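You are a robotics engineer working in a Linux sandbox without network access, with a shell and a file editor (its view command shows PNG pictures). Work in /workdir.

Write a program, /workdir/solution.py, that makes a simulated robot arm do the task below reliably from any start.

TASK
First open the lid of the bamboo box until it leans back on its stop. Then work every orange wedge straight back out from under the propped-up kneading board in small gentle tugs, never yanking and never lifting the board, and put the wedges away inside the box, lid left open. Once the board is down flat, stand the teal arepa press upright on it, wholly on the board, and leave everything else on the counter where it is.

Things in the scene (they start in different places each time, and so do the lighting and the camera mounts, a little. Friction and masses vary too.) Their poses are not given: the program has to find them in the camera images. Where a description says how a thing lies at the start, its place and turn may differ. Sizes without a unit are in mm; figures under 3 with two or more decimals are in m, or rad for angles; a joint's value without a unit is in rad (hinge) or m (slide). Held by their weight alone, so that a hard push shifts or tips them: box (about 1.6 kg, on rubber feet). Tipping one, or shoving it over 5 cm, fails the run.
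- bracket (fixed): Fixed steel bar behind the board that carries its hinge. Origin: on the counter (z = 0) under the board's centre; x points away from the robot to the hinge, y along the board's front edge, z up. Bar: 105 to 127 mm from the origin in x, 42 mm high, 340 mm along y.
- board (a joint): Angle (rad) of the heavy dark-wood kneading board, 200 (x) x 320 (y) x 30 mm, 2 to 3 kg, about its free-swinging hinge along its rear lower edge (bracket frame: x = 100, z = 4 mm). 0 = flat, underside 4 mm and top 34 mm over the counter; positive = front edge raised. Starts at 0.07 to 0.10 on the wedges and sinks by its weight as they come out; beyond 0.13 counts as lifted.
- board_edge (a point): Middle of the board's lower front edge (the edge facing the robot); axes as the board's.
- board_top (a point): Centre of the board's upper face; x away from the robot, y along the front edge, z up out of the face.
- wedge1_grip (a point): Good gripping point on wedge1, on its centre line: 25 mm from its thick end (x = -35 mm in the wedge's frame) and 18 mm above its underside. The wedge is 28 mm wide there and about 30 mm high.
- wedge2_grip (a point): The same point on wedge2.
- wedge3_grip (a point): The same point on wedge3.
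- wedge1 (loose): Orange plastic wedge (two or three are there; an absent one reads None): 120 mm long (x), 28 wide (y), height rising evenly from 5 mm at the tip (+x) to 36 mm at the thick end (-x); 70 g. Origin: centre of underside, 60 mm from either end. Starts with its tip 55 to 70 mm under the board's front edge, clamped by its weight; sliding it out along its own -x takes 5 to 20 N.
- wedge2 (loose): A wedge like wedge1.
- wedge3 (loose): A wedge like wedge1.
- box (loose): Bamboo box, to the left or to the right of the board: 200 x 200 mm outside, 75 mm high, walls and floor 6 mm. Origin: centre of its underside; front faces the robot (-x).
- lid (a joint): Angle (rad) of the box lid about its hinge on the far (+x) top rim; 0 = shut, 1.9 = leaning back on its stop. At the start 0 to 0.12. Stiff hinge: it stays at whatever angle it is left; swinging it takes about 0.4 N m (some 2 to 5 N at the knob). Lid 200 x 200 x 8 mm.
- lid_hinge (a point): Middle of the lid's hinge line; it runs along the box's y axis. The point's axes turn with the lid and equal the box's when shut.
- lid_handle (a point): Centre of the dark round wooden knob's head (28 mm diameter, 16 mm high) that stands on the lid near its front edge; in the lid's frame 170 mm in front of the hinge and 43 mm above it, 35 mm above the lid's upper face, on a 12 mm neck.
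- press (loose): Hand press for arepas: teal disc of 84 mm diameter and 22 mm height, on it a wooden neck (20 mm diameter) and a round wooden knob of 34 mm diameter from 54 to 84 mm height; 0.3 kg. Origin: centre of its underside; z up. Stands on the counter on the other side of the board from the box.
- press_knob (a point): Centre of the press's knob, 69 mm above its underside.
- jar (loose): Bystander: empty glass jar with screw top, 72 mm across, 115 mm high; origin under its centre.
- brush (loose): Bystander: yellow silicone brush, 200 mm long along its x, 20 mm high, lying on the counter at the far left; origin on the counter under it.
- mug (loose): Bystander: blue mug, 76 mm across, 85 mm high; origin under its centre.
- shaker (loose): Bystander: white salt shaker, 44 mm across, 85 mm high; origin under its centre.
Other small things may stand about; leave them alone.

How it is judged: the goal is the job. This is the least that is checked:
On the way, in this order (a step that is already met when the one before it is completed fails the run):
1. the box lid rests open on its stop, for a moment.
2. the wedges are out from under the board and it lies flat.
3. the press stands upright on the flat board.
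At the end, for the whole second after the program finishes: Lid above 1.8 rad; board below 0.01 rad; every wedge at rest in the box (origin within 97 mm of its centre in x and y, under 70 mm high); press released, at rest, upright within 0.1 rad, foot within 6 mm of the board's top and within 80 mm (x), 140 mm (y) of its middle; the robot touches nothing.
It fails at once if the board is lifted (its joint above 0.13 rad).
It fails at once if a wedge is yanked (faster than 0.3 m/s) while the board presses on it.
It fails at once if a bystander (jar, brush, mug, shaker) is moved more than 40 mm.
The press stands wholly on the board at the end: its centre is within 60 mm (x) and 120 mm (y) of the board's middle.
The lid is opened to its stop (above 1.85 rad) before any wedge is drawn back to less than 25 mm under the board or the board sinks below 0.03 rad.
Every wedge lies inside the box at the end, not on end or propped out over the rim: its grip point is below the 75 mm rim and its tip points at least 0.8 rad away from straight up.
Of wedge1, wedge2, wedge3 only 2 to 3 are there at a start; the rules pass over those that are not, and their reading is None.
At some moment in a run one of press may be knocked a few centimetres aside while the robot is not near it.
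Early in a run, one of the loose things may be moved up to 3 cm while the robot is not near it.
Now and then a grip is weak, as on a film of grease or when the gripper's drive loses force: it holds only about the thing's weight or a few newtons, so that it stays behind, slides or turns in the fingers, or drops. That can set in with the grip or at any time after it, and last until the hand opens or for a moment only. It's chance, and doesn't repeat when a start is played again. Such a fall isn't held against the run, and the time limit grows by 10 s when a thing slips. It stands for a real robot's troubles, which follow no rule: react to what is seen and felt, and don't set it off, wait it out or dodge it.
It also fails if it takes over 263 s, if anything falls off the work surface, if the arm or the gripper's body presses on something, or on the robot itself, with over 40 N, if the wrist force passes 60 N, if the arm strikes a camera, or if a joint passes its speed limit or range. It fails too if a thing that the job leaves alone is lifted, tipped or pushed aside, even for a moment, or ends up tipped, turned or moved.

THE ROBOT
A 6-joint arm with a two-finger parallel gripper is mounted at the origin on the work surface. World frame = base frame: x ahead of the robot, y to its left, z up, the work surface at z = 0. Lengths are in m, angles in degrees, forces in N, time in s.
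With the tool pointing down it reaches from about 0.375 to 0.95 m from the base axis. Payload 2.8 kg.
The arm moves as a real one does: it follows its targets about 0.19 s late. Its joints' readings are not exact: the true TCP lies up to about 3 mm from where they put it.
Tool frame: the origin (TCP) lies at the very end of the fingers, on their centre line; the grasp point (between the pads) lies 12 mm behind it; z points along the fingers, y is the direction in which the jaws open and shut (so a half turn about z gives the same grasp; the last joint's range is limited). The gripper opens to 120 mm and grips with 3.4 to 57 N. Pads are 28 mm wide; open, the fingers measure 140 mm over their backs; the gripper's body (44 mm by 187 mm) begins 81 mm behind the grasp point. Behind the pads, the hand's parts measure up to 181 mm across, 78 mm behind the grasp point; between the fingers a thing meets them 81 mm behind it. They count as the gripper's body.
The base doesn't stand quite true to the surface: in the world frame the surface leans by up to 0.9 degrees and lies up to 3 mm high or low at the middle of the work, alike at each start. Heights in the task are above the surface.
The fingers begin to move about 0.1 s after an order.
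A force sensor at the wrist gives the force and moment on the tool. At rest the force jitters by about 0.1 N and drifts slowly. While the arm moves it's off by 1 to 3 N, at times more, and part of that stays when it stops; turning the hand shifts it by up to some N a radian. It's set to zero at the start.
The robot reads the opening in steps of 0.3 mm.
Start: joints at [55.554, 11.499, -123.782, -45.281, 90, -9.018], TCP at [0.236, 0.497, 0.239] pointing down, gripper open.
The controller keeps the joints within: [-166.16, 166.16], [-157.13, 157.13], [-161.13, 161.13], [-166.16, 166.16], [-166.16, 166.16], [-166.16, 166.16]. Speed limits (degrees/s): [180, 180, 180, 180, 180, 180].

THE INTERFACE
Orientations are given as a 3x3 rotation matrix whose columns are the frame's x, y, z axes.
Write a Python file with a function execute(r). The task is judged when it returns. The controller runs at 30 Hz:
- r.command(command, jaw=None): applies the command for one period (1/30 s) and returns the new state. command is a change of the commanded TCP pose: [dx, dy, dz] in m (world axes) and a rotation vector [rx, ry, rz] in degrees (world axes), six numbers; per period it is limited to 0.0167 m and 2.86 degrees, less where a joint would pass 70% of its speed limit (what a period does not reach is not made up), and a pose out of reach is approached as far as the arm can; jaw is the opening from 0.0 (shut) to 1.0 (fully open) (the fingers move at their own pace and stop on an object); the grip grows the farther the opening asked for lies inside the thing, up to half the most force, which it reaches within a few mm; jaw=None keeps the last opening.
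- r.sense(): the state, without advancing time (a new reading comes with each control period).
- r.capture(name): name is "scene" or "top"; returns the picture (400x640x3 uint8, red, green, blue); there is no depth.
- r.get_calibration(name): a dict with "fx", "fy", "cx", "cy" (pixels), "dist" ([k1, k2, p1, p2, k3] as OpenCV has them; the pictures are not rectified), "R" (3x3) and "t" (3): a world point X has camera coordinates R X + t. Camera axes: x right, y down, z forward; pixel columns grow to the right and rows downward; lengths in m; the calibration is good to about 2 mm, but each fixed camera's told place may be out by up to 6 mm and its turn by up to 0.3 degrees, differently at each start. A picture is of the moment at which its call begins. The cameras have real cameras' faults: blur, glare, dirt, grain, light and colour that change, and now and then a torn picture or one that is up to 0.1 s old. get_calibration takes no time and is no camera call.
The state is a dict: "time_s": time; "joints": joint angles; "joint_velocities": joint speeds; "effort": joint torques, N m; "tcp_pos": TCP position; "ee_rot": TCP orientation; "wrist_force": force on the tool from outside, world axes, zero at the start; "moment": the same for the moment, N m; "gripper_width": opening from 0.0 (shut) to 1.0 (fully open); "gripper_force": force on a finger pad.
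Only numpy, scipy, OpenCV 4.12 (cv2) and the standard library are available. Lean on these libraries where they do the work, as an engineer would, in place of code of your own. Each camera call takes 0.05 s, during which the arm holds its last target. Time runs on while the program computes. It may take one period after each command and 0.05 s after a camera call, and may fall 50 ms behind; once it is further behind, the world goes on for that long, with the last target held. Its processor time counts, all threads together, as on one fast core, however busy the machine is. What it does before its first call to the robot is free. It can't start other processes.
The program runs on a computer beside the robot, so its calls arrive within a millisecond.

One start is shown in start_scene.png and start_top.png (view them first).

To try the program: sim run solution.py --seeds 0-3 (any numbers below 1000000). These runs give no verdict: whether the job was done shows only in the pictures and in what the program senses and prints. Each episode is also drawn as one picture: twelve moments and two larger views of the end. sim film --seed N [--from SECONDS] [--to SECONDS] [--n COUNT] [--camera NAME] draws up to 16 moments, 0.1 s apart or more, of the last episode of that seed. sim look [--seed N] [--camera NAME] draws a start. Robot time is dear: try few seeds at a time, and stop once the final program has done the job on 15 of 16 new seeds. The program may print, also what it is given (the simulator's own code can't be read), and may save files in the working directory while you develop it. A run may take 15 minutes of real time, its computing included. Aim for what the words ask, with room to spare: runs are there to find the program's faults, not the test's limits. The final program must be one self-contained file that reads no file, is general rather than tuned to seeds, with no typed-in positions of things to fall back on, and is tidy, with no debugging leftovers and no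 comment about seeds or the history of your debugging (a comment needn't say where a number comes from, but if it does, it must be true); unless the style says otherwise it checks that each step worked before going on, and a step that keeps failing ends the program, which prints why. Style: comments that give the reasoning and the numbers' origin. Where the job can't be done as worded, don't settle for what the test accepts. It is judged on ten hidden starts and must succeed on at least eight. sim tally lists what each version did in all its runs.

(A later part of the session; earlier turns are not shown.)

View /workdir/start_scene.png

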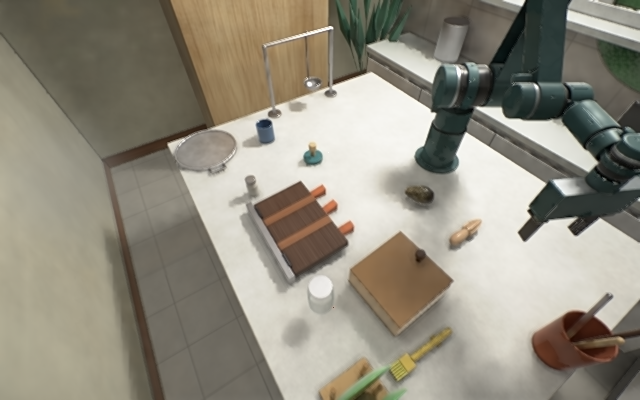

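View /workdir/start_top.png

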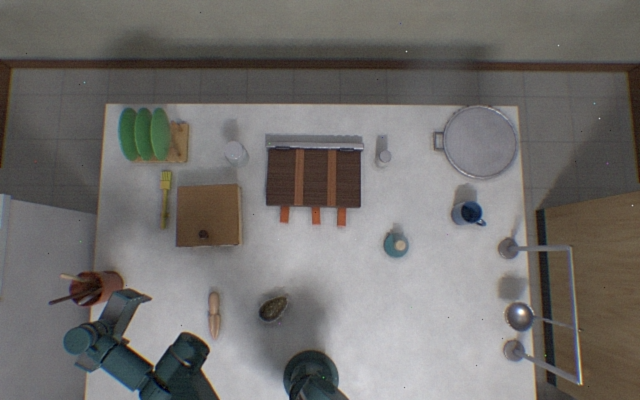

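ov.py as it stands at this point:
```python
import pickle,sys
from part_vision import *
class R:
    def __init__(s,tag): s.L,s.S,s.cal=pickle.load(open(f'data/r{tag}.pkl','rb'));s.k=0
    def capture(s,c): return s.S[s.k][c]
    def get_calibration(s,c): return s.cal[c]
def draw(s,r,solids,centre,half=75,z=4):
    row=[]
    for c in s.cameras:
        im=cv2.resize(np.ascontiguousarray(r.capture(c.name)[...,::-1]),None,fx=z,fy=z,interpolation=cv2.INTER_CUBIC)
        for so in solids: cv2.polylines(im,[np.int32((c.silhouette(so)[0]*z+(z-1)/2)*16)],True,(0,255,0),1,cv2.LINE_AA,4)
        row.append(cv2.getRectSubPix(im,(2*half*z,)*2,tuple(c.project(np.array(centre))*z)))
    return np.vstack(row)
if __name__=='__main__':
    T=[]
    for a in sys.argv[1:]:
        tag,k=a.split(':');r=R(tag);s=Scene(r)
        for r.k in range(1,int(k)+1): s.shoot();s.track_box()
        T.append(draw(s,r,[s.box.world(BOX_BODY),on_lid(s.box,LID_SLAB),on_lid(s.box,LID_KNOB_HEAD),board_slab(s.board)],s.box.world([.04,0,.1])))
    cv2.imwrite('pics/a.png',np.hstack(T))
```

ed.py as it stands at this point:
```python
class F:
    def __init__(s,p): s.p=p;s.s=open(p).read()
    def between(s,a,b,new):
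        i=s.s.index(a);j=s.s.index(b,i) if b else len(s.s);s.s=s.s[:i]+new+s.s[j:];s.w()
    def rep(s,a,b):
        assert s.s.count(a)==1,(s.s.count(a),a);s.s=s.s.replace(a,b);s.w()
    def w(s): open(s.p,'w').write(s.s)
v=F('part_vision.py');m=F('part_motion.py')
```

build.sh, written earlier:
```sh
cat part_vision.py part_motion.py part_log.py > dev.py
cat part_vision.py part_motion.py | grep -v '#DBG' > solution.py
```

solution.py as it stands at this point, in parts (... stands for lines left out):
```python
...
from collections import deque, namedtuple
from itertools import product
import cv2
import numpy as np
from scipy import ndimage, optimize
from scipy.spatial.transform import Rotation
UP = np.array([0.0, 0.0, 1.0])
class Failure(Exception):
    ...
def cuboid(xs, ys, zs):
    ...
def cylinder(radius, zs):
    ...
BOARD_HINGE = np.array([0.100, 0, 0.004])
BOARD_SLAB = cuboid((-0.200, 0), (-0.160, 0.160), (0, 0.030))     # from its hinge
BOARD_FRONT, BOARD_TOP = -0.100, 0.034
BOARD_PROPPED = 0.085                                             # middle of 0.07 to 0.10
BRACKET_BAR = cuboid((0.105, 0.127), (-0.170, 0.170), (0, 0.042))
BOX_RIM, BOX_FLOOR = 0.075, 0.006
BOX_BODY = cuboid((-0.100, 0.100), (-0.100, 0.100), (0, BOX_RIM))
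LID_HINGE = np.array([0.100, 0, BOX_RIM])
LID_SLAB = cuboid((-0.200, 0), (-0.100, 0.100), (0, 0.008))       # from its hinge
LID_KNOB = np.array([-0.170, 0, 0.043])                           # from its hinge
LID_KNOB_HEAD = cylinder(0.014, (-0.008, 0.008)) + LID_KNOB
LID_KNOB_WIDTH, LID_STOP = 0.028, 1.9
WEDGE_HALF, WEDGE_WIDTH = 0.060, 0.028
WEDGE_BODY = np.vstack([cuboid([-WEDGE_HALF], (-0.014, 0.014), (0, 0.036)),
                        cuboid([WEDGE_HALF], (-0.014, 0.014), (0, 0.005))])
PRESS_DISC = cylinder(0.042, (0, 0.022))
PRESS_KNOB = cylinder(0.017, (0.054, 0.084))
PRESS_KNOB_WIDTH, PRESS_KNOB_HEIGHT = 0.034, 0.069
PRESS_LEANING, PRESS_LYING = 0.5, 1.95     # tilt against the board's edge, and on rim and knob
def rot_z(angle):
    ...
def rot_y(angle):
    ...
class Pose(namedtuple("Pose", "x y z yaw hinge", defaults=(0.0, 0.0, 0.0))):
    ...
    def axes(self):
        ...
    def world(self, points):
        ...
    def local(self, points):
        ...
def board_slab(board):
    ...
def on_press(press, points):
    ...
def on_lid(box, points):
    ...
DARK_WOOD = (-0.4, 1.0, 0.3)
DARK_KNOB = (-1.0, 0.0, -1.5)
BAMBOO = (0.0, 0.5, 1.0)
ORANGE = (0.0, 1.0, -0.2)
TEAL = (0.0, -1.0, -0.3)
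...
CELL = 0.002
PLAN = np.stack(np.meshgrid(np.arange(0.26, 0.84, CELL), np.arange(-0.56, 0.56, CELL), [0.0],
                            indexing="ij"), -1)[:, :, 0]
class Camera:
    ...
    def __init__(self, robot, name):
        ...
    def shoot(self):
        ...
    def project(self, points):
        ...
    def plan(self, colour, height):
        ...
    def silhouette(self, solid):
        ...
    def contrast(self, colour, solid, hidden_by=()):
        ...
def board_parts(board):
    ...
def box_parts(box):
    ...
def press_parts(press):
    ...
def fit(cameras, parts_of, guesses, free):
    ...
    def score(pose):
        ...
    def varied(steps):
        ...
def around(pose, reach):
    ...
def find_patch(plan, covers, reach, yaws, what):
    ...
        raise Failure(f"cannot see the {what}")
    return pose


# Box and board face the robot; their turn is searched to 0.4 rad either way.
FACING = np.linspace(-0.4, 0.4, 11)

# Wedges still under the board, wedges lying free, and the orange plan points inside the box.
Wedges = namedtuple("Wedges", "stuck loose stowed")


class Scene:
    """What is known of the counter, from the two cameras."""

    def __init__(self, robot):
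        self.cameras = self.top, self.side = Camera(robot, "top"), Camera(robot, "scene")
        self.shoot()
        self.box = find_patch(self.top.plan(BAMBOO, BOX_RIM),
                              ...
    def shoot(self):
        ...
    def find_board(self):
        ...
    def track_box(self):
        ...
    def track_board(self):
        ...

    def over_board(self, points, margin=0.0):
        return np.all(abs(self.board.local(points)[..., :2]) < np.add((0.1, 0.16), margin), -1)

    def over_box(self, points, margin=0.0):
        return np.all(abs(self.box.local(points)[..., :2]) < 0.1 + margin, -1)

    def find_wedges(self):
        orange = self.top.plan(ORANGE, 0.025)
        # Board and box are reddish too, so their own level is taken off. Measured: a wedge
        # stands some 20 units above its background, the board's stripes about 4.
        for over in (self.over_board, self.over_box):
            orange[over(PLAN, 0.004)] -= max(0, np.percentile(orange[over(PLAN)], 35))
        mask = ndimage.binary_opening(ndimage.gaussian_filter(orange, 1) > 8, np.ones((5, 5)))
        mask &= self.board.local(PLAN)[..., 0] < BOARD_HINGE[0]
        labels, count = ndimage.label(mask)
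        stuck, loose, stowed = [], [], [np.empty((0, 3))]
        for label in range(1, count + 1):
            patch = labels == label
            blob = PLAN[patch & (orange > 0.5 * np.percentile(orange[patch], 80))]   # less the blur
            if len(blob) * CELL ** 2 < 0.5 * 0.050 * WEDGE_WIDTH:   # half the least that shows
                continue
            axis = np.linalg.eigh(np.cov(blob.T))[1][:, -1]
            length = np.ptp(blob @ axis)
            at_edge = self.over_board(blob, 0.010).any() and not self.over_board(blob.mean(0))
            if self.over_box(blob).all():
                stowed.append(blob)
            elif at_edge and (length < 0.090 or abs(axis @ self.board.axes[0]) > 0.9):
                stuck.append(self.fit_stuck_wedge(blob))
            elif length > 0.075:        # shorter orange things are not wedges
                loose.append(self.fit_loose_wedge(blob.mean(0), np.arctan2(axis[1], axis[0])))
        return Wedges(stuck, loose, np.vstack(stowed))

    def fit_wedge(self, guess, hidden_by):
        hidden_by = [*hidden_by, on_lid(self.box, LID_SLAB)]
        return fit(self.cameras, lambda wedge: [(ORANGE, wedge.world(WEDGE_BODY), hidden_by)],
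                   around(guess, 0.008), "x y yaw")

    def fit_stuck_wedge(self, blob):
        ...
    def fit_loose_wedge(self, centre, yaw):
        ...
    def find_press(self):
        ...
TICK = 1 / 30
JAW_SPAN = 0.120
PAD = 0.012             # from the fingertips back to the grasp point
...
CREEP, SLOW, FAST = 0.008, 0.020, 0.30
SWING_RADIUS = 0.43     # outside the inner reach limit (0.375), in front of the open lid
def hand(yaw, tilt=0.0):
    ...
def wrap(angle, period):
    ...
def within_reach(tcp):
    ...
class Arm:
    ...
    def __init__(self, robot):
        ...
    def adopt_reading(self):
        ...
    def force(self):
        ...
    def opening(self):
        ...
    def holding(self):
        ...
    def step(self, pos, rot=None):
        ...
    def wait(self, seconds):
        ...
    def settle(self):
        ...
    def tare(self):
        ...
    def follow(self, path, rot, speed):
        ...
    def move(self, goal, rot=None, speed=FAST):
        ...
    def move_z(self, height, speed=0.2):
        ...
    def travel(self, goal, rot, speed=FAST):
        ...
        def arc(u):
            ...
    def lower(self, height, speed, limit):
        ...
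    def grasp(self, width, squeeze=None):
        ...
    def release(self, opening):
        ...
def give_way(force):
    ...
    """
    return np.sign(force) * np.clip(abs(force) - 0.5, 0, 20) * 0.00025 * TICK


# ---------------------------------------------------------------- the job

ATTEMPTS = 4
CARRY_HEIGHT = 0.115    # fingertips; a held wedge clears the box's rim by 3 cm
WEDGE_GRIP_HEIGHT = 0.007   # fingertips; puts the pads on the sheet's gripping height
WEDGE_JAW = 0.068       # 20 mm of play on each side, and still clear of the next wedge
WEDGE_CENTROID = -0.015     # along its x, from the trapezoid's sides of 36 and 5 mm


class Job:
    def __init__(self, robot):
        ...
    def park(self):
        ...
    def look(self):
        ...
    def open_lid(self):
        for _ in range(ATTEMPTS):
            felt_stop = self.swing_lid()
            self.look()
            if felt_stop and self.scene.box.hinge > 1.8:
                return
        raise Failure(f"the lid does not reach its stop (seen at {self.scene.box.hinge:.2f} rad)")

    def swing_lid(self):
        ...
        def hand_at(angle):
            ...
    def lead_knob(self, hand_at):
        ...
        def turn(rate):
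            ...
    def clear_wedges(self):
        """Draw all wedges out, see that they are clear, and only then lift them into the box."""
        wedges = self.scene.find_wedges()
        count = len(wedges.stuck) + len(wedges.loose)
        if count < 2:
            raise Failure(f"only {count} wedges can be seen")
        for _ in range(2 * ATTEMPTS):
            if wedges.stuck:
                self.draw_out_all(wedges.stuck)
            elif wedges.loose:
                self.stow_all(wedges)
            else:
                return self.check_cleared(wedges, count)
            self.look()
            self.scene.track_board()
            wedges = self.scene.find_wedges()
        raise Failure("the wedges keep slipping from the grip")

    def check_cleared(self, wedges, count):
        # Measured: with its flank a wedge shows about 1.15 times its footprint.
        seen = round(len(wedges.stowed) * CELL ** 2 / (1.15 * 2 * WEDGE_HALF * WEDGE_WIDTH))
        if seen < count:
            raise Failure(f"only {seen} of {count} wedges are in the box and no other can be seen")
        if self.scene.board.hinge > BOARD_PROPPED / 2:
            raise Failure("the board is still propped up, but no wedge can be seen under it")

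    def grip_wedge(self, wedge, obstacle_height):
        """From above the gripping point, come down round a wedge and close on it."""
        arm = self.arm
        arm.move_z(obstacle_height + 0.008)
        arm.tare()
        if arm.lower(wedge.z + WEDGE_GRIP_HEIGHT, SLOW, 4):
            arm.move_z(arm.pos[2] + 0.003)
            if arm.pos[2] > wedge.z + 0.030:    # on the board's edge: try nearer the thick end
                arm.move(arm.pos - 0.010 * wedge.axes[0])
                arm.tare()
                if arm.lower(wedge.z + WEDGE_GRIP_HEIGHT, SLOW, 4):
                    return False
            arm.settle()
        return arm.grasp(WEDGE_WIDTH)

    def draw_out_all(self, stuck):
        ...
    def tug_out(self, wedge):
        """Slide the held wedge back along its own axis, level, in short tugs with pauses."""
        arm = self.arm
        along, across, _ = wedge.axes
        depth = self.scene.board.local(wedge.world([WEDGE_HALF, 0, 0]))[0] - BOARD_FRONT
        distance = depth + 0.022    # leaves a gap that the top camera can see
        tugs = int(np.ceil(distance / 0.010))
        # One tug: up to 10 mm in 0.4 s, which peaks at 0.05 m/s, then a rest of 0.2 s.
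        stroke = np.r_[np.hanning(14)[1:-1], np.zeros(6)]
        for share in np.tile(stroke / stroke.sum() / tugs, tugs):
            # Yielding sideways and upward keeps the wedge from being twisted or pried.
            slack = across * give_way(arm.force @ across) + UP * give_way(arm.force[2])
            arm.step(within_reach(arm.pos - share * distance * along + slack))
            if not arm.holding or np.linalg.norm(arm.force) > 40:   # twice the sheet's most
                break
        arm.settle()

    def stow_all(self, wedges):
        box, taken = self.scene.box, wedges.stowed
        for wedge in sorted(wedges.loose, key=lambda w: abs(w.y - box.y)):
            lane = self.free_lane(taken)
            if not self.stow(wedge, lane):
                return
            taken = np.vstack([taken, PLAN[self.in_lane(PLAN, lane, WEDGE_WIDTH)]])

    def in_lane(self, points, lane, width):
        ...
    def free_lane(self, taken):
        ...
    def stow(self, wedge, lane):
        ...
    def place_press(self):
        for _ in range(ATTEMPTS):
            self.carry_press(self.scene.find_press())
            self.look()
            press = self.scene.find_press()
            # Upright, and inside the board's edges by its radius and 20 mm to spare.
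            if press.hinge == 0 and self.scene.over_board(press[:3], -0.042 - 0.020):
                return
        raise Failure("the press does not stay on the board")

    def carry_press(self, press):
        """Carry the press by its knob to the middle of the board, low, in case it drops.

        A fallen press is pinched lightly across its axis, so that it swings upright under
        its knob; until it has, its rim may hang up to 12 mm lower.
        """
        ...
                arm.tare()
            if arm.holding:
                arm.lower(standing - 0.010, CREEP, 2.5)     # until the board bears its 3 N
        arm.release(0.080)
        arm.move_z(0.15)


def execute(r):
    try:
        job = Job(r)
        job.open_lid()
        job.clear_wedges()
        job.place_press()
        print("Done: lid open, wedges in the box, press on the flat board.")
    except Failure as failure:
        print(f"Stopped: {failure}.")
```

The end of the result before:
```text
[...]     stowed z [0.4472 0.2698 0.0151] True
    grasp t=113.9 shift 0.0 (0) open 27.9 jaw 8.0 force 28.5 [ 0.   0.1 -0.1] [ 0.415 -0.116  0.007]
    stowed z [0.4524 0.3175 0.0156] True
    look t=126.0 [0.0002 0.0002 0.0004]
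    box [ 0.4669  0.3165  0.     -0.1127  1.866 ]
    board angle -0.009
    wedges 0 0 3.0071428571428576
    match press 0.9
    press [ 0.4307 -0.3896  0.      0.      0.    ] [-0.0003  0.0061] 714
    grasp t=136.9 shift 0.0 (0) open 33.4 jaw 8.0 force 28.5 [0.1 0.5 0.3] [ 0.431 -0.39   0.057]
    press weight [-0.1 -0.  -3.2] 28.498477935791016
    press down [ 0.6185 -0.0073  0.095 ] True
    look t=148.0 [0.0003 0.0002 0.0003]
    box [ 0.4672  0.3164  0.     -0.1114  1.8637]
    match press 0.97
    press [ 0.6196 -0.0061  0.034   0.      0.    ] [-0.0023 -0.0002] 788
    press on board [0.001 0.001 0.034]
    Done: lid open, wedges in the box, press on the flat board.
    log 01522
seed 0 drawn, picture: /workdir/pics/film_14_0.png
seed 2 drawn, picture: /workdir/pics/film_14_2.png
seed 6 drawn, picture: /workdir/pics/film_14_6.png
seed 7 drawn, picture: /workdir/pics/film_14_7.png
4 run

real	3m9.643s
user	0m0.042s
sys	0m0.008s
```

```bash
cd /workdir; cat > ow.py <<'E'
from ov import *
T=[]
for a in sys.argv[1:]:
    tag,k=a.split(':');r=R(tag);s=Scene(r)
    for r.k in range(1,int(k)+1): s.shoot();s.track_box()
    o=s.top.plan(ORANGE,.025);rgb=cv2.remap(r.capture('top'),s.top.project(PLAN+.025*UP).astype('f'),None,1)[...,::-1]
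    o2=s.side.plan(ORANGE,.025)
    cm=lambda o:cv2.applyColorMap(np.clip(o*8,0,255).astype(np.uint8),cv2.COLORMAP_TURBO)
    T.append(np.hstack([x[::-1,::-1] for x in(rgb,cm(o),cm(o2))]))
    w=s.find_wedges();print(a,len(w.stuck),len(w.loose),len(w.stowed)*CELL**2/.12/.028,np.percentile(o,[99.5,99.9]))
cv2.imwrite('pics/a.png',np.vstack(T))
E
python3 ow.py 14942:1 01800:3 16294:3 01522:2 01522:3| grep :
```

View /workdir/pics/a.png

```text
14942:1 1 0 0.0 [ 8.77929999 15.59086569]
01800:3 0 0 1.3392857142857142 [12.00619748 16.47604529]
16294:3 0 0 3.507142857142857 [16.85916304 18.26476185]
01522:2 0 3 0.0 [16.35629123 17.05951929]
01522:3 0 0 3.0071428571428576 [16.0380192  16.58941141]
```

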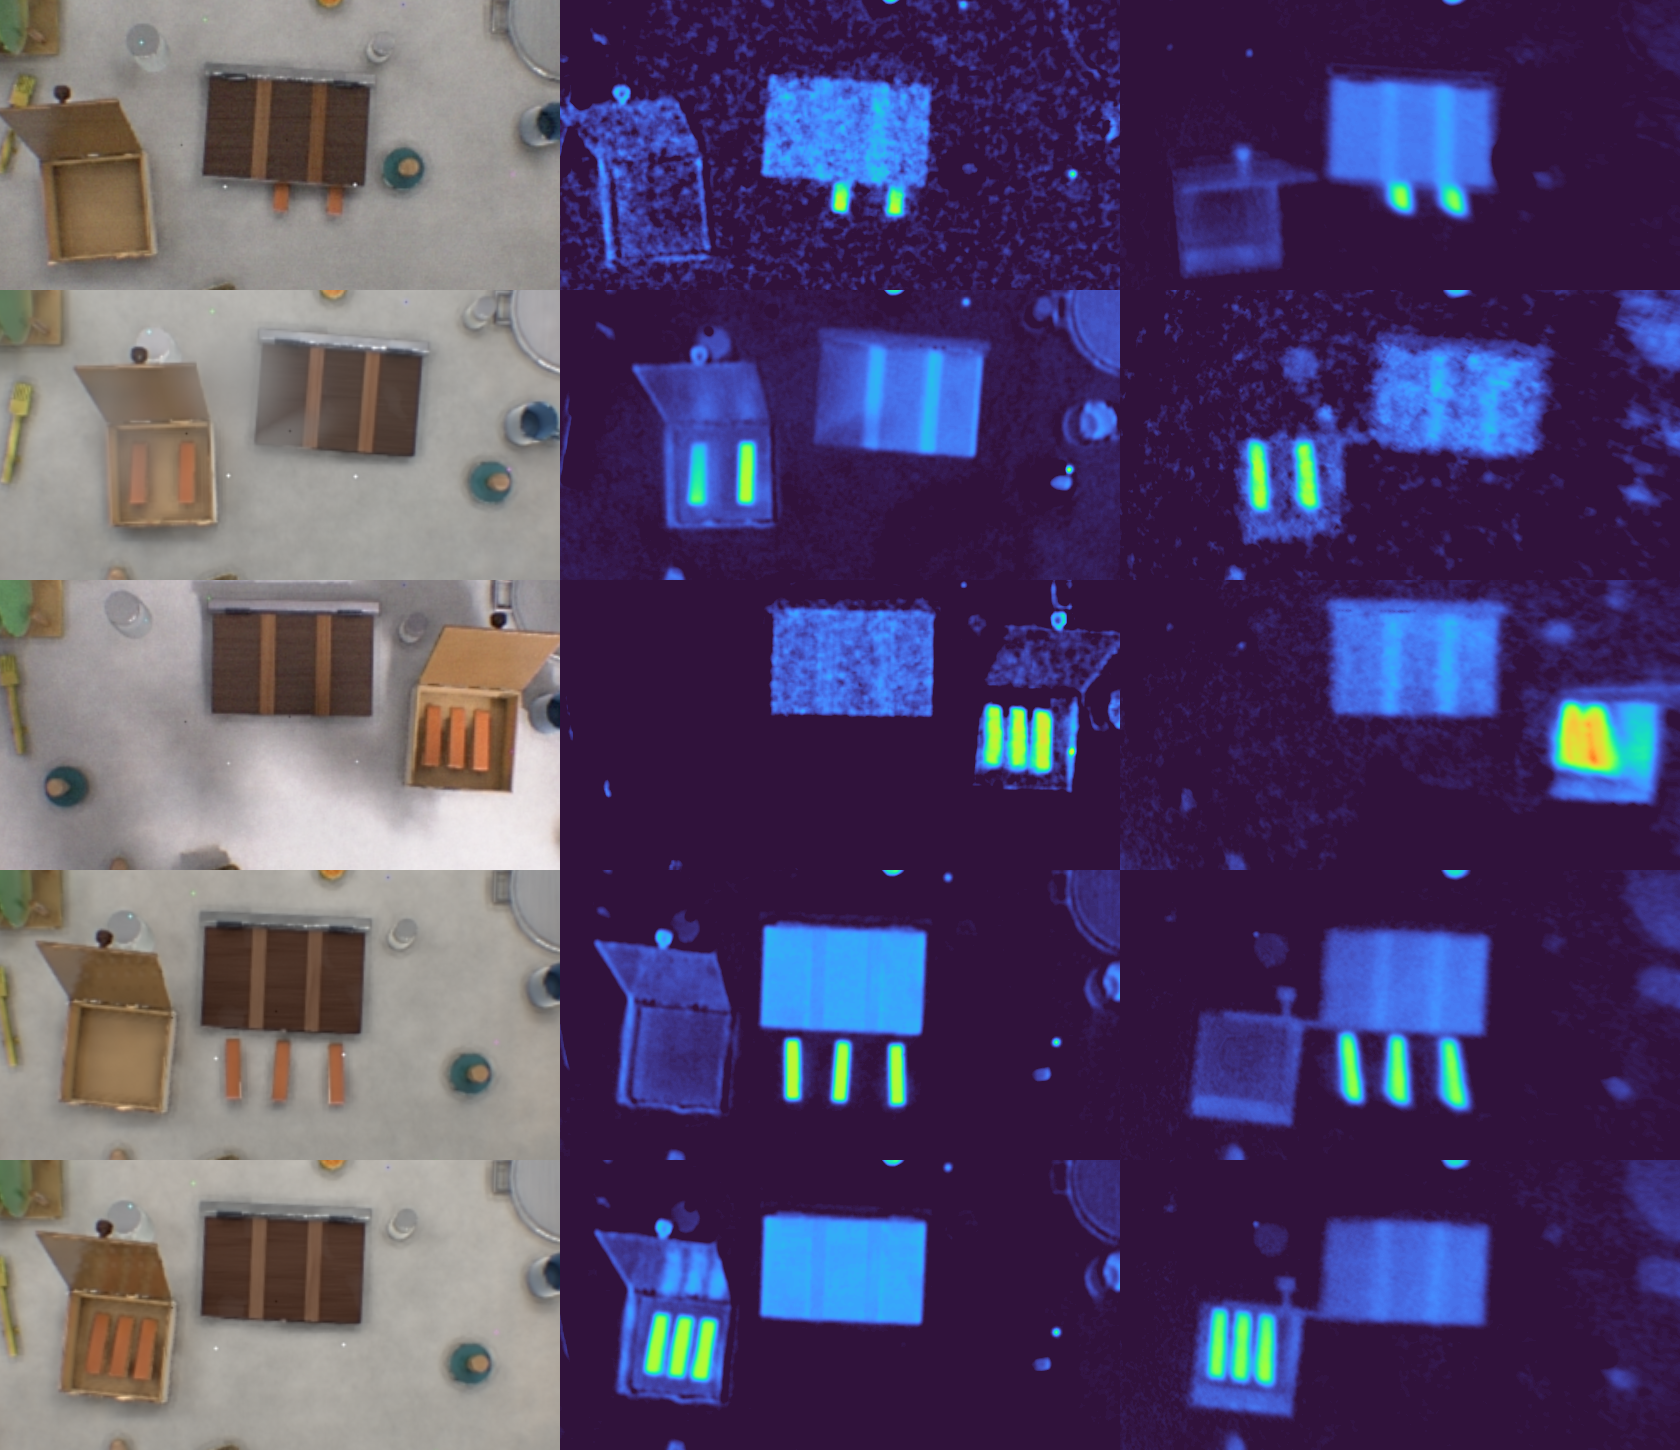

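```bash
cd /workdir; python3 - <<'E'
from ed import *
v.between("# Wedges still under","class Scene",'''# Poses of the wedges still under the board and of those lying free; the number in the box,
# and the plan points that these cover.
Wedges = namedtuple("Wedges", "stuck loose stowed covered")


''')
v.between("    def find_wedges(","    def fit_wedge(",'''    def depth_under_board(self, wedge):
        return self.board.local(wedge.world([WEDGE_HALF, 0, 0]))[0] - BOARD_FRONT

    def orange_blobs(self, level):
        """The plan points of each patch that is more orange than its background by level."""
        height = 0.025      # mean height of the part of a wedge that shows
        orange = self.top.plan(ORANGE, height)
        # Board and box are reddish too, so their own level is taken off.
        for over in (self.over_board, self.over_box):
            orange[over(PLAN, 0.004)] -= max(0, np.percentile(orange[over(PLAN)], 35))
        orange = ndimage.gaussian_filter(orange, 1)
        # The open lid mirrors the wedges, and no wedge can get behind the board's hinge.
        corners, _, facing = self.top.silhouette(on_lid(self.box, np.vstack([LID_SLAB, LID_KNOB_HEAD])))
        off_lid = np.any(self.top.project(PLAN + height * UP) @ facing.T > np.sum(corners * facing, 1), -1)
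        mask = (orange > level) & off_lid & (self.board.local(PLAN)[..., 0] < BOARD_HINGE[0])
        labels, count = ndimage.label(ndimage.binary_opening(mask, np.ones((6, 6))))
        for label in range(1, count + 1):
            patch = labels == label
            peak = np.percentile(orange[patch], 80)
            blob = PLAN[patch & (orange > peak / 2)]    # the half-way contour undoes the blur
            # At least 50 mm of a wedge shows; half of that area will do. On the board it must
            # outshine the inlaid stripes, which have a wedge's width and measure up to 4.
            if len(blob) * CELL ** 2 > 0.025 * WEDGE_WIDTH and (peak > 7 or not self.over_board(blob.mean(0))):
                yield blob

    def sort_wedges(self, level):
        stuck, loose, stowed, covered = [], [], 0, np.empty((0, 3))
        for blob in self.orange_blobs(level):
            centre, axis = blob.mean(0), np.linalg.eigh(np.cov(blob.T))[1][:, -1]
            whole = np.ptp(blob @ axis) > 0.080     # two thirds of a wedge's length
            if self.over_box(blob).mean() > 0.97:
                # Neighbours may merge; measured, each shows 1.0 to 1.2 times its footprint.
                stowed += max(1, round(len(blob) * CELL ** 2 / (1.1 * 2 * WEDGE_HALF * WEDGE_WIDTH)))
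                covered = np.vstack([covered, blob])
                continue
            at_edge = self.over_board(blob, 0.025).any() and self.board.local(centre)[0] < BOARD_FRONT
            if at_edge and (not whole or abs(axis @ self.board.axes[0]) > 0.8):
                wedge = self.fit_stuck_wedge(blob)
                if self.depth_under_board(wedge) > -0.008:      # not clear by two pixels
                    stuck.append(wedge)
                    continue
            if whole:
                loose.append(self.fit_loose_wedge(centre, np.arctan2(axis[1], axis[0])))
        return Wedges(stuck, loose, stowed, covered)

    def find_wedges(self, expected):
        """All wedges: at least as many as expected, and one under the board if it is not flat."""
        self.track_board()
        propped = self.board.hinge > BOARD_PROPPED / 3
        # Measured: a wedge stands 16 above its background, under glare about half of that.
        # Fainter patches are admitted only while a wedge is missing.
        for level in (5.5, 4.0, 3.0):
            wedges = self.sort_wedges(level)
            seen = len(wedges.stuck) + len(wedges.loose) + wedges.stowed
            print('wedges', level, len(wedges.stuck), len(wedges.loose), wedges.stowed, round(len(wedges.covered) * CELL ** 2 / .12 / .028, 2))  #DBG
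            if seen >= expected and (wedges.stuck or not propped):
                return wedges
        raise Failure(f"only {seen} of {expected} wedges can be seen" if seen < expected else
                      "the board is still propped up, but no wedge can be seen under it")

''')
m.between("        wedges = self.scene.find_wedges()\n        count","    def grip_wedge",'''        wedges = self.scene.find_wedges(expected=2)
        count = min(len(wedges.stuck) + len(wedges.loose), 3)
        rounds = 0
        while wedges.stuck or wedges.loose:
            if rounds == 2 * ATTEMPTS:
                raise Failure("a wedge does not come out" if wedges.stuck else
                              "a wedge cannot be brought into the box")
            rounds += 1
            if wedges.stuck:
                self.draw_out_all(wedges.stuck)
            else:
                self.stow_all(wedges)
            self.look()
            wedges = self.scene.find_wedges(expected=count)

''')
m.between("        depth = self.scene.board","        distance =","        depth = self.scene.depth_under_board(wedge)\n")
m.rep("wedges.stowed","wedges.covered")
m.rep("        job.place_press()\n","        job.place_press()\n        job.check_end()\n")
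m.rep("            if felt_stop and self.scene.box.hinge > 1.8:","            if felt_stop and self.scene.box.hinge > LID_LOOKS_OPEN:")
m.rep("CARRY_HEIGHT = ","LID_LOOKS_OPEN = 1.78   # measured: on its stop the cameras read the lid at 1.84 to 1.87\nCARRY_HEIGHT = ")
m.rep("\n\ndef execute",'''
    def check_end(self):
        """The last look must still show what the earlier steps achieved."""
        wedges = self.scene.find_wedges(expected=2)
        if wedges.stuck or wedges.loose or self.scene.box.hinge < LID_LOOKS_OPEN:
            raise Failure("the lid or a wedge is no longer as it was left")


def execute''')
E
cat > ow.py <<'E'
from ov import *
for tag in sys.argv[1:]:
    r=R(tag);s=Scene(r);print('wedges',tag)
    for r.k in range(1,len(r.S)): s.shoot();s.track_box();s.find_wedges(2)
E
python3 ow.py 14942 01800 16294 01522 1 | grep wedges; sh build.sh
cat > part_fault.py <<'E'

# development harness: open the jaws at chosen moments to exercise the recovery paths
import sys
_step=Arm.step; done=set()
def step(self,pos,rot=None):
    names=[];f=sys._getframe()
    while f: names.append(f.f_code.co_name);f=f.f_back
    p=self.pos;held=len(self.pad_forces) and self.holding;key=None
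    if held and 'lead_knob' in names and p[2]>.215: key='lid'
    elif held and 'tug_out' in names and self.state['wrist_force'][0]>3: key='tug'
    elif held and 'stow' in names and 'travel' in names:
        b=JOB[0].scene.box.local(p)
        if 'w1' not in done: key='w1'
        elif self.state['time_s']>T[0]+8 and max(abs(b[0]),abs(b[1]))<.085: key='w2'
    elif held and 'carry_press' in names and p[2]>.1 and abs(JOB[0].scene.board.local(p)[1])<.165: key='press'
    if key and key not in done:
        done.add(key);self.jaw=.06;T[0]=self.state['time_s'];print('LET GO',key,T[0])
    _step(self,pos,rot)
Arm.step=step;JOB=[];T=[0]
_ol=Job.open_lid
def ol(self):
    JOB.append(self);_ol(self)
    if len(self.scene.find_wedges(2).stuck)==2 and self.scene.box.y>.3: print('again');_ol(self)
Job.open_lid=ol
E
cat dev.py part_fault.py > fault.py; sim run fault.py --seeds 2,10
```

```text
wedges 14942
wedges 5.5 2 0 0 0.0
wedges 01800
wedges 5.5 2 0 0 0.0
wedges 5.5 0 2 0 0.0
wedges 5.5 0 0 2 1.92
wedges 16294
wedges 5.5 3 0 0 0.0
wedges 5.5 0 3 0 0.0
wedges 5.5 0 0 3 3.55
wedges 5.5 0 0 3 3.68
wedges 01522
wedges 5.5 3 0 0 0.0
wedges 5.5 0 3 0 0.0
wedges 5.5 0 0 3 3.31
wedges 5.5 0 0 3 3.31
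wedges 1
wedges 5.5 3 0 0 0.0
wedges 5.5 1 2 0 0.0
wedges 5.5 1 2 0 0.0
wedges 5.5 1 2 0 0.0
wedges 5.5 1 2 0 0.0
wedges 5.5 1 2 0 0.0
wedges 5.5 0 3 0 0.0
seed 2: ran (191.77 s, 5.17 s of it while the program computed)
  peaks (forces smoothed over 0.04 s; joint_speed as a share of its limit): {'wrist_N': 13.92, 'joint_speed': 0.38}
  printed:
    match box 0.95
    match board 0.87
    board [ 0.579 -0.014  0.    -0.059  0.085] [ 0.0106 -0.0103  0.      0.001   0.    ]
    box [0.4251 0.3521 0.     0.083  0.0648]
    grasp t=12.1 shift 2.4 (1) open 27.3 jaw 27.1 force 10.9 [ 1.2 -0.5 -4.1] [0.359 0.344 0.117]
    LET GO lid 15.3833
    lid lost 0.8864559838333255 False
    look t=18.9 [0.0003 0.     0.0002]
    box [0.4229 0.3487 0.     0.0821 0.8563]
    grasp t=27.6 shift 0.0 (0) open 27.3 jaw 27.1 force 11.7 [-0.2 -0.3  0.3] [0.443 0.35  0.22 ]
    stop? 1.961 base 2.1 [5.3 5.3 5.4 5.5 5.3 5.3 5.4 5.3 5.4 5.3 5.4 5.3] [0.6234 0.363  0.2088]
    look t=39.7 [0.0003 0.0001 0.0007]
    box [0.4322 0.3518 0.     0.0961 1.85  ]
    board angle 0.077
    wedges 5.5 2 0 0 0.0
    again
    grasp t=50.4 shift 6.3 (1) open 27.3 jaw 27.1 force 12.0 [-0.6 -1.3  0.2] [0.617 0.363 0.215]
    stop? 1.871 base 2.0 [4.8 4.6 4.5 4.3 4.5 4.2 4.7 4.5 5.  4.9 5.  4.7] [0.6207 0.3635 0.2138]
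    look t=59.6 [0.0003 0.0001 0.0007]
    box [0.4328 0.3523 0.     0.0917 1.8459]
    board angle 0.073
    wedges 5.5 2 0 0 0.0
    grasp t=69.9 shift 2.0 (1) open 27.9 jaw 8.0 force 28.4 [-0.5  0.3  0.6] [ 0.437 -0.006  0.007]
    tug depth 0.058 n 144/144 [-2.9 -1.8 -1.3 17.2  7. ] [ 0.8  0.9  4.2 28.4  7.1] [0.358 0.004 0.007]
    grasp t=83.3 shift 5.3 (1) open 27.9 jaw 8.0 force 28.5 [-0.2 -0.3  0.8] [ 0.428 -0.118  0.007]
    LET GO tug 84.55
    tug depth 0.056 n 44/144 [-0.3 -0.8 -8.3  0.   5.8] [ 3.7  1.8  1.9 28.5  7. ] [ 0.401 -0.115  0.006]
    look t=88.4 [0.0002 0.0002 0.0003]
    box [0.4328 0.3522 0.     0.0911 1.8474]
    board angle 0.044
    loose [3.970e-01 5.000e-03 0.000e+00 6.148e+00 0.000e+00] [1145, 1268]
    wedges 5.5 1 1 0 0.0
    grasp t=97.9 shift 5.3 (1) open 27.9 jaw 8.0 force 28.4 [-0.2  0.1  0.6] [ 0.41  -0.115  0.007]
    tug depth 0.037 n 108/108 [-0.3 -1.  -8.5 28.4  5.6] [ 4.7  2.1  5.1 28.4  7. ] [ 0.351 -0.109  0.006]
    look t=105.0 [0.0004 0.0003 0.0003]
    box [0.4329 0.352  0.     0.0931 1.8451]
    board angle -0.013
    loose [ 0.393 -0.108  0.     6.173  0.   ] [1150, 1260]
    loose [3.980e-01 5.000e-03 0.000e+00 6.156e+00 0.000e+00] [1161, 1282]
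    wedges 5.5 0 2 0 0.0
    grasp t=113.4 shift 0.0 (0) open 27.9 jaw 8.0 force 28.5 [0.2 0.3 0. ] [0.383 0.007 0.007]
    LET GO w1 114.1917
    look t=119.4 [0.0004 0.0002 0.0005]
    box [0.4326 0.352  0.     0.0952 1.8473]
    board angle -0.012
    loose [ 0.393 -0.108  0.     6.178  0.   ] [1119, 1218]
    loose [ 0.406 -0.031  0.     0.125  0.   ] [800, 857]
    wedges 5.5 0 2 0 0.0
    grasp t=128.1 shift 0.0 (0) open 27.1 jaw 8.0 force 28.3 [-0.2  0.1 -0.2] [ 0.392 -0.033  0.007]
    LET GO w2 131.0167
    look t=134.3 [0.0004 0.0002 0.0005]
    box [0.4333 0.3522 0.     0.0927 1.8432]
    board angle -0.012
    loose [0.387 0.347 0.075 0.209 0.   ] [352, 334, 442, 572, 637, 667]
    loose [ 0.394 -0.108  0.     6.176  0.   ] [1098, 1203]
    wedges 5.5 0 2 0 0.0
    grasp t=141.4 shift 0.0 (0) open 28.2 jaw 8.0 force 27.6 [-0.2 -0.3  0.4] [0.372 0.344 0.082]
    stowed z [0.4139 0.3986 0.0299] True
    grasp t=156.0 shift 0.0 (0) open 27.9 jaw 8.0 force 7.8 [-0.1 -0.2  0.2] [ 0.379 -0.106  0.007]
    stowed z [0.4228 0.303  0.0188] True
    look t=167.3 [0.0002 0.0002 0.0004]
    box [0.4328 0.3519 0.     0.0952 1.8455]
    board angle -0.012
    wedges 5.5 0 0 2 2.06
    match press 0.92
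    press [ 0.5417 -0.2793  0.      0.      0.    ] [-0.0021  0.0039] 714
    grasp t=177.9 shift 0.0 (0) open 33.4 jaw 8.0 force 28.5 [-0.3 -0.6 -0.4] [ 0.542 -0.279  0.057]
    press weight [-0.2  0.  -3.1] 28.500052392482758
    LET GO press 179.875
    press down [ 0.579  -0.0138  0.0813] False
    look t=189.2 [0.0002 0.     0.0003]
    box [0.4329 0.352  0.     0.0941 1.845 ]
    match press 0.97
    press [ 0.5719 -0.0195  0.034   0.      0.    ] [-0.0013 -0.    ] 766
    press on board [-0.007 -0.006  0.034]
    board angle -0.012
    wedges 5.5 0 0 2 2.07
    Done: lid open, wedges in the box, press on the flat board.
    log 14942
seed 10: ran (218.01 s, 5.54 s of it while the program computed)
  peaks (forces smoothed over 0.04 s; joint_speed as a share of its limit): {'wrist_N': 12.52, 'joint_speed': 0.42}
  printed:
    match box 0.95
    match board 0.87
    board [ 0.692  0.047  0.    -0.06   0.085] [ 0.0041 -0.0052  0.     -0.006   0.    ]
    box [ 0.5414 -0.2947  0.     -0.0367  0.0599]
    grasp t=15.2 shift 4.0 (1) open 27.3 jaw 27.0 force 10.5 [ 0.   0.1 -0.2] [ 0.474 -0.296  0.116]
    LET GO lid 18.525
    lid lost 0.88990071205958 False
    look t=22.4 [0.0002 0.0002 0.0003]
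    box [ 0.5385 -0.2938  0.     -0.0878  0.8864]
    grasp t=32.3 shift 3.0 (1) open 27.3 jaw 27.2 force 11.8 [ 0.4 -2.2 -2.5] [ 0.563 -0.299  0.222]
    stop? 1.934 base 2.4 [5.5 5.2 5.5 5.1 5.1 5.3 5.5 5.6 5.7 5.6 5.6 5.6] [ 0.7366 -0.3094  0.2105]
    look t=44.2 [0.0003 0.0001 0.0008]
    box [ 0.5433 -0.293   0.     -0.0658  1.8587]
    board angle 0.084
    wedges 5.5 2 0 0 0.0
    board angle 0.084
    wedges 5.5 2 0 0 0.0
    grasp t=55.5 shift 3.7 (1) open 28.2 jaw 8.0 force 28.2 [ 2.9  1.6 -1.3] [0.557 0.059 0.007]
    LET GO tug 55.5083
    tug depth 0.064 n 8/162 [-0.4 -1.3 -1.   0.   7. ] [ 3.1  1.7  0.6 28.2  7. ] [0.549 0.06  0.007]
    grasp t=63.6 shift 0.0 (0) open 29.1 jaw 8.0 force 27.0 [ 0.2 -0.1 -0.1] [0.56  0.166 0.007]
    tug depth 0.061 n 162/162 [-0.9 -1.4 -2.8 27.   7. ] [ 2.4  1.   7.3 27.   8.3] [0.477 0.172 0.008]
    look t=73.1 [0.0001 0.0002 0.0003]
    box [ 0.5435 -0.293   0.     -0.0666  1.8571]
    board angle 0.083
    loose [0.517 0.17  0.    6.138 0.   ] [1428, 1599]
    wedges 5.5 1 1 0 0.0
    grasp t=83.5 shift 3.0 (1) open 27.9 jaw 8.0 force 28.5 [-1.  -1.5  0.2] [0.558 0.06  0.007]
    tug depth 0.065 n 162/162 [-1.1 -2.2 -9.2 28.5  5.9] [ 5.   0.9  8.5 28.5  8.6] [0.471 0.064 0.007]
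    look t=93.1 [0.0003 0.0002 0.0003]
    box [ 0.5432 -0.2929  0.     -0.0675  1.8595]
    board angle -0.027
    loose [0.508 0.066 0.    6.222 0.   ] [1411, 1562]
    loose [0.517 0.17  0.    6.14  0.   ] [1411, 1588]
    wedges 5.5 0 2 0 0.0
    grasp t=101.7 shift 0.0 (0) open 27.9 jaw 8.0 force 28.5 [-0.1 -0.2 -0.1] [0.493 0.067 0.007]
    LET GO w1 102.5083
    look t=108.3 [0.0003 0.0001 0.0004]
    box [ 0.5435 -0.2935  0.     -0.0661  1.8569]
    board angle -0.028
    loose [0.513 0.02  0.    0.261 0.   ] [991, 1103]
    loose [0.517 0.17  0.    6.137 0.   ] [1428, 1596]
    wedges 5.5 0 2 0 0.0
    grasp t=117.3 shift 0.0 (0) open 27.3 jaw 8.0 force 28.2 [-0.2  0.2 -0.1] [0.498 0.016 0.007]
    LET GO w2 120.15
    look t=123.8 [0.0003 0.0001 0.0004]
    box [ 0.5431 -0.2933  0.     -0.0671  1.8593]
    board angle -0.026
    loose [ 0.5   -0.217  0.075  6.387  0.   ] [347, 391, 515, 637, 776, 809]
    loose [0.517 0.17  0.    6.135 0.   ] [1419, 1594]
    wedges 5.5 0 2 0 0.0
    grasp t=131.6 shift 0.0 (0) open 32.2 jaw 8.0 force 25.5 [ 1.1 -1.5  0.8] [ 0.486 -0.218  0.082]
    stowed z [ 0.5314 -0.2444  0.0434] True
    grasp t=145.6 shift 0.0 (0) open 27.9 jaw 8.0 force 28.5 [ 0.  -0.2 -0.1] [0.502 0.172 0.007]
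    stowed z [ 0.5249 -0.3402  0.0128] True
    look t=159.2 [0.0003 0.0001 0.0005]
    box [ 0.538  -0.2822  0.     -0.0847  1.8559]
    board angle -0.023
    wedges 5.5 0 0 2 2.18
    match press 0.88
    press [0.4988 0.4758 0.     0.     0.    ] [-0.0015 -0.0094] 751
    grasp t=170.7 shift 0.0 (0) open 33.4 jaw 8.0 force 28.5 [ 0.1 -0.6  0.3] [0.499 0.476 0.057]
    press weight [ 0.1  0.2 -3.2] 28.49502682685852
    press down [0.692  0.0474 0.109 ] False
    look t=179.8 [0.0002 0.0003 0.0005]
    box [ 0.5381 -0.2815  0.     -0.0852  1.8556]
    match press 0.88
    press [0.5069 0.4862 0.     0.     0.    ] [-0.0017 -0.0103] 680
    press on board [-0.211  0.427  0.   ]
    match press 0.88
    press [0.5069 0.4862 0.     0.     0.    ] [-0.0017 -0.0103] 680
    grasp t=188.2 shift 0.0 (0) open 33.4 jaw 8.0 force 28.5 [ 0.  -0.6  0.4] [0.507 0.486 0.057]
    press weight [ 0.3 -0.2 -3.1] 28.495701849460602
    LET GO press 191.3917
    press down [0.692  0.0474 0.109 ] False
    look t=197.4 [0.0002 0.0003 0.0005]
    box [ 0.538  -0.2816  0.     -0.0878  1.8559]
    match press 0.96
    press [0.6529 0.0955 0.034  0.     0.    ] [-0.0015 -0.0004] 779
    press on board [-0.042  0.046  0.034]
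    match press 0.96
    press [0.6529 0.0955 0.034  0.     0.    ] [-0.0015 -0.0004] 779
    grasp t=206.7 shift 0.0 (0) open 33.4 jaw 8.0 force 28.5 [-0.1 -0.7 -0.2] [0.653 0.095 0.091]
    press weight [-0.  -0.3 -2.7] 28.49942296743393
    press down [0.692  0.0474 0.0919] True
    look t=215.2 [0.0003 0.0002 0.0005]
    box [ 0.5381 -0.2815  0.     -0.0851  1.8552]
    match press 0.96
    press [0.6943 0.0509 0.034  0.     0.    ] [-0.0025 -0.0005] 770
    press on board [0.002 0.004 0.034]
    board angle -0.022
    wedges 5.5 0 0 2 2.18
    Done: lid open, wedges in the box, press on the flat board.
    log 23387
seed 2 drawn, picture: /workdir/pics/film_16_2.png
seed 10 drawn, picture: /workdir/pics/film_16_10.png
2 run
```

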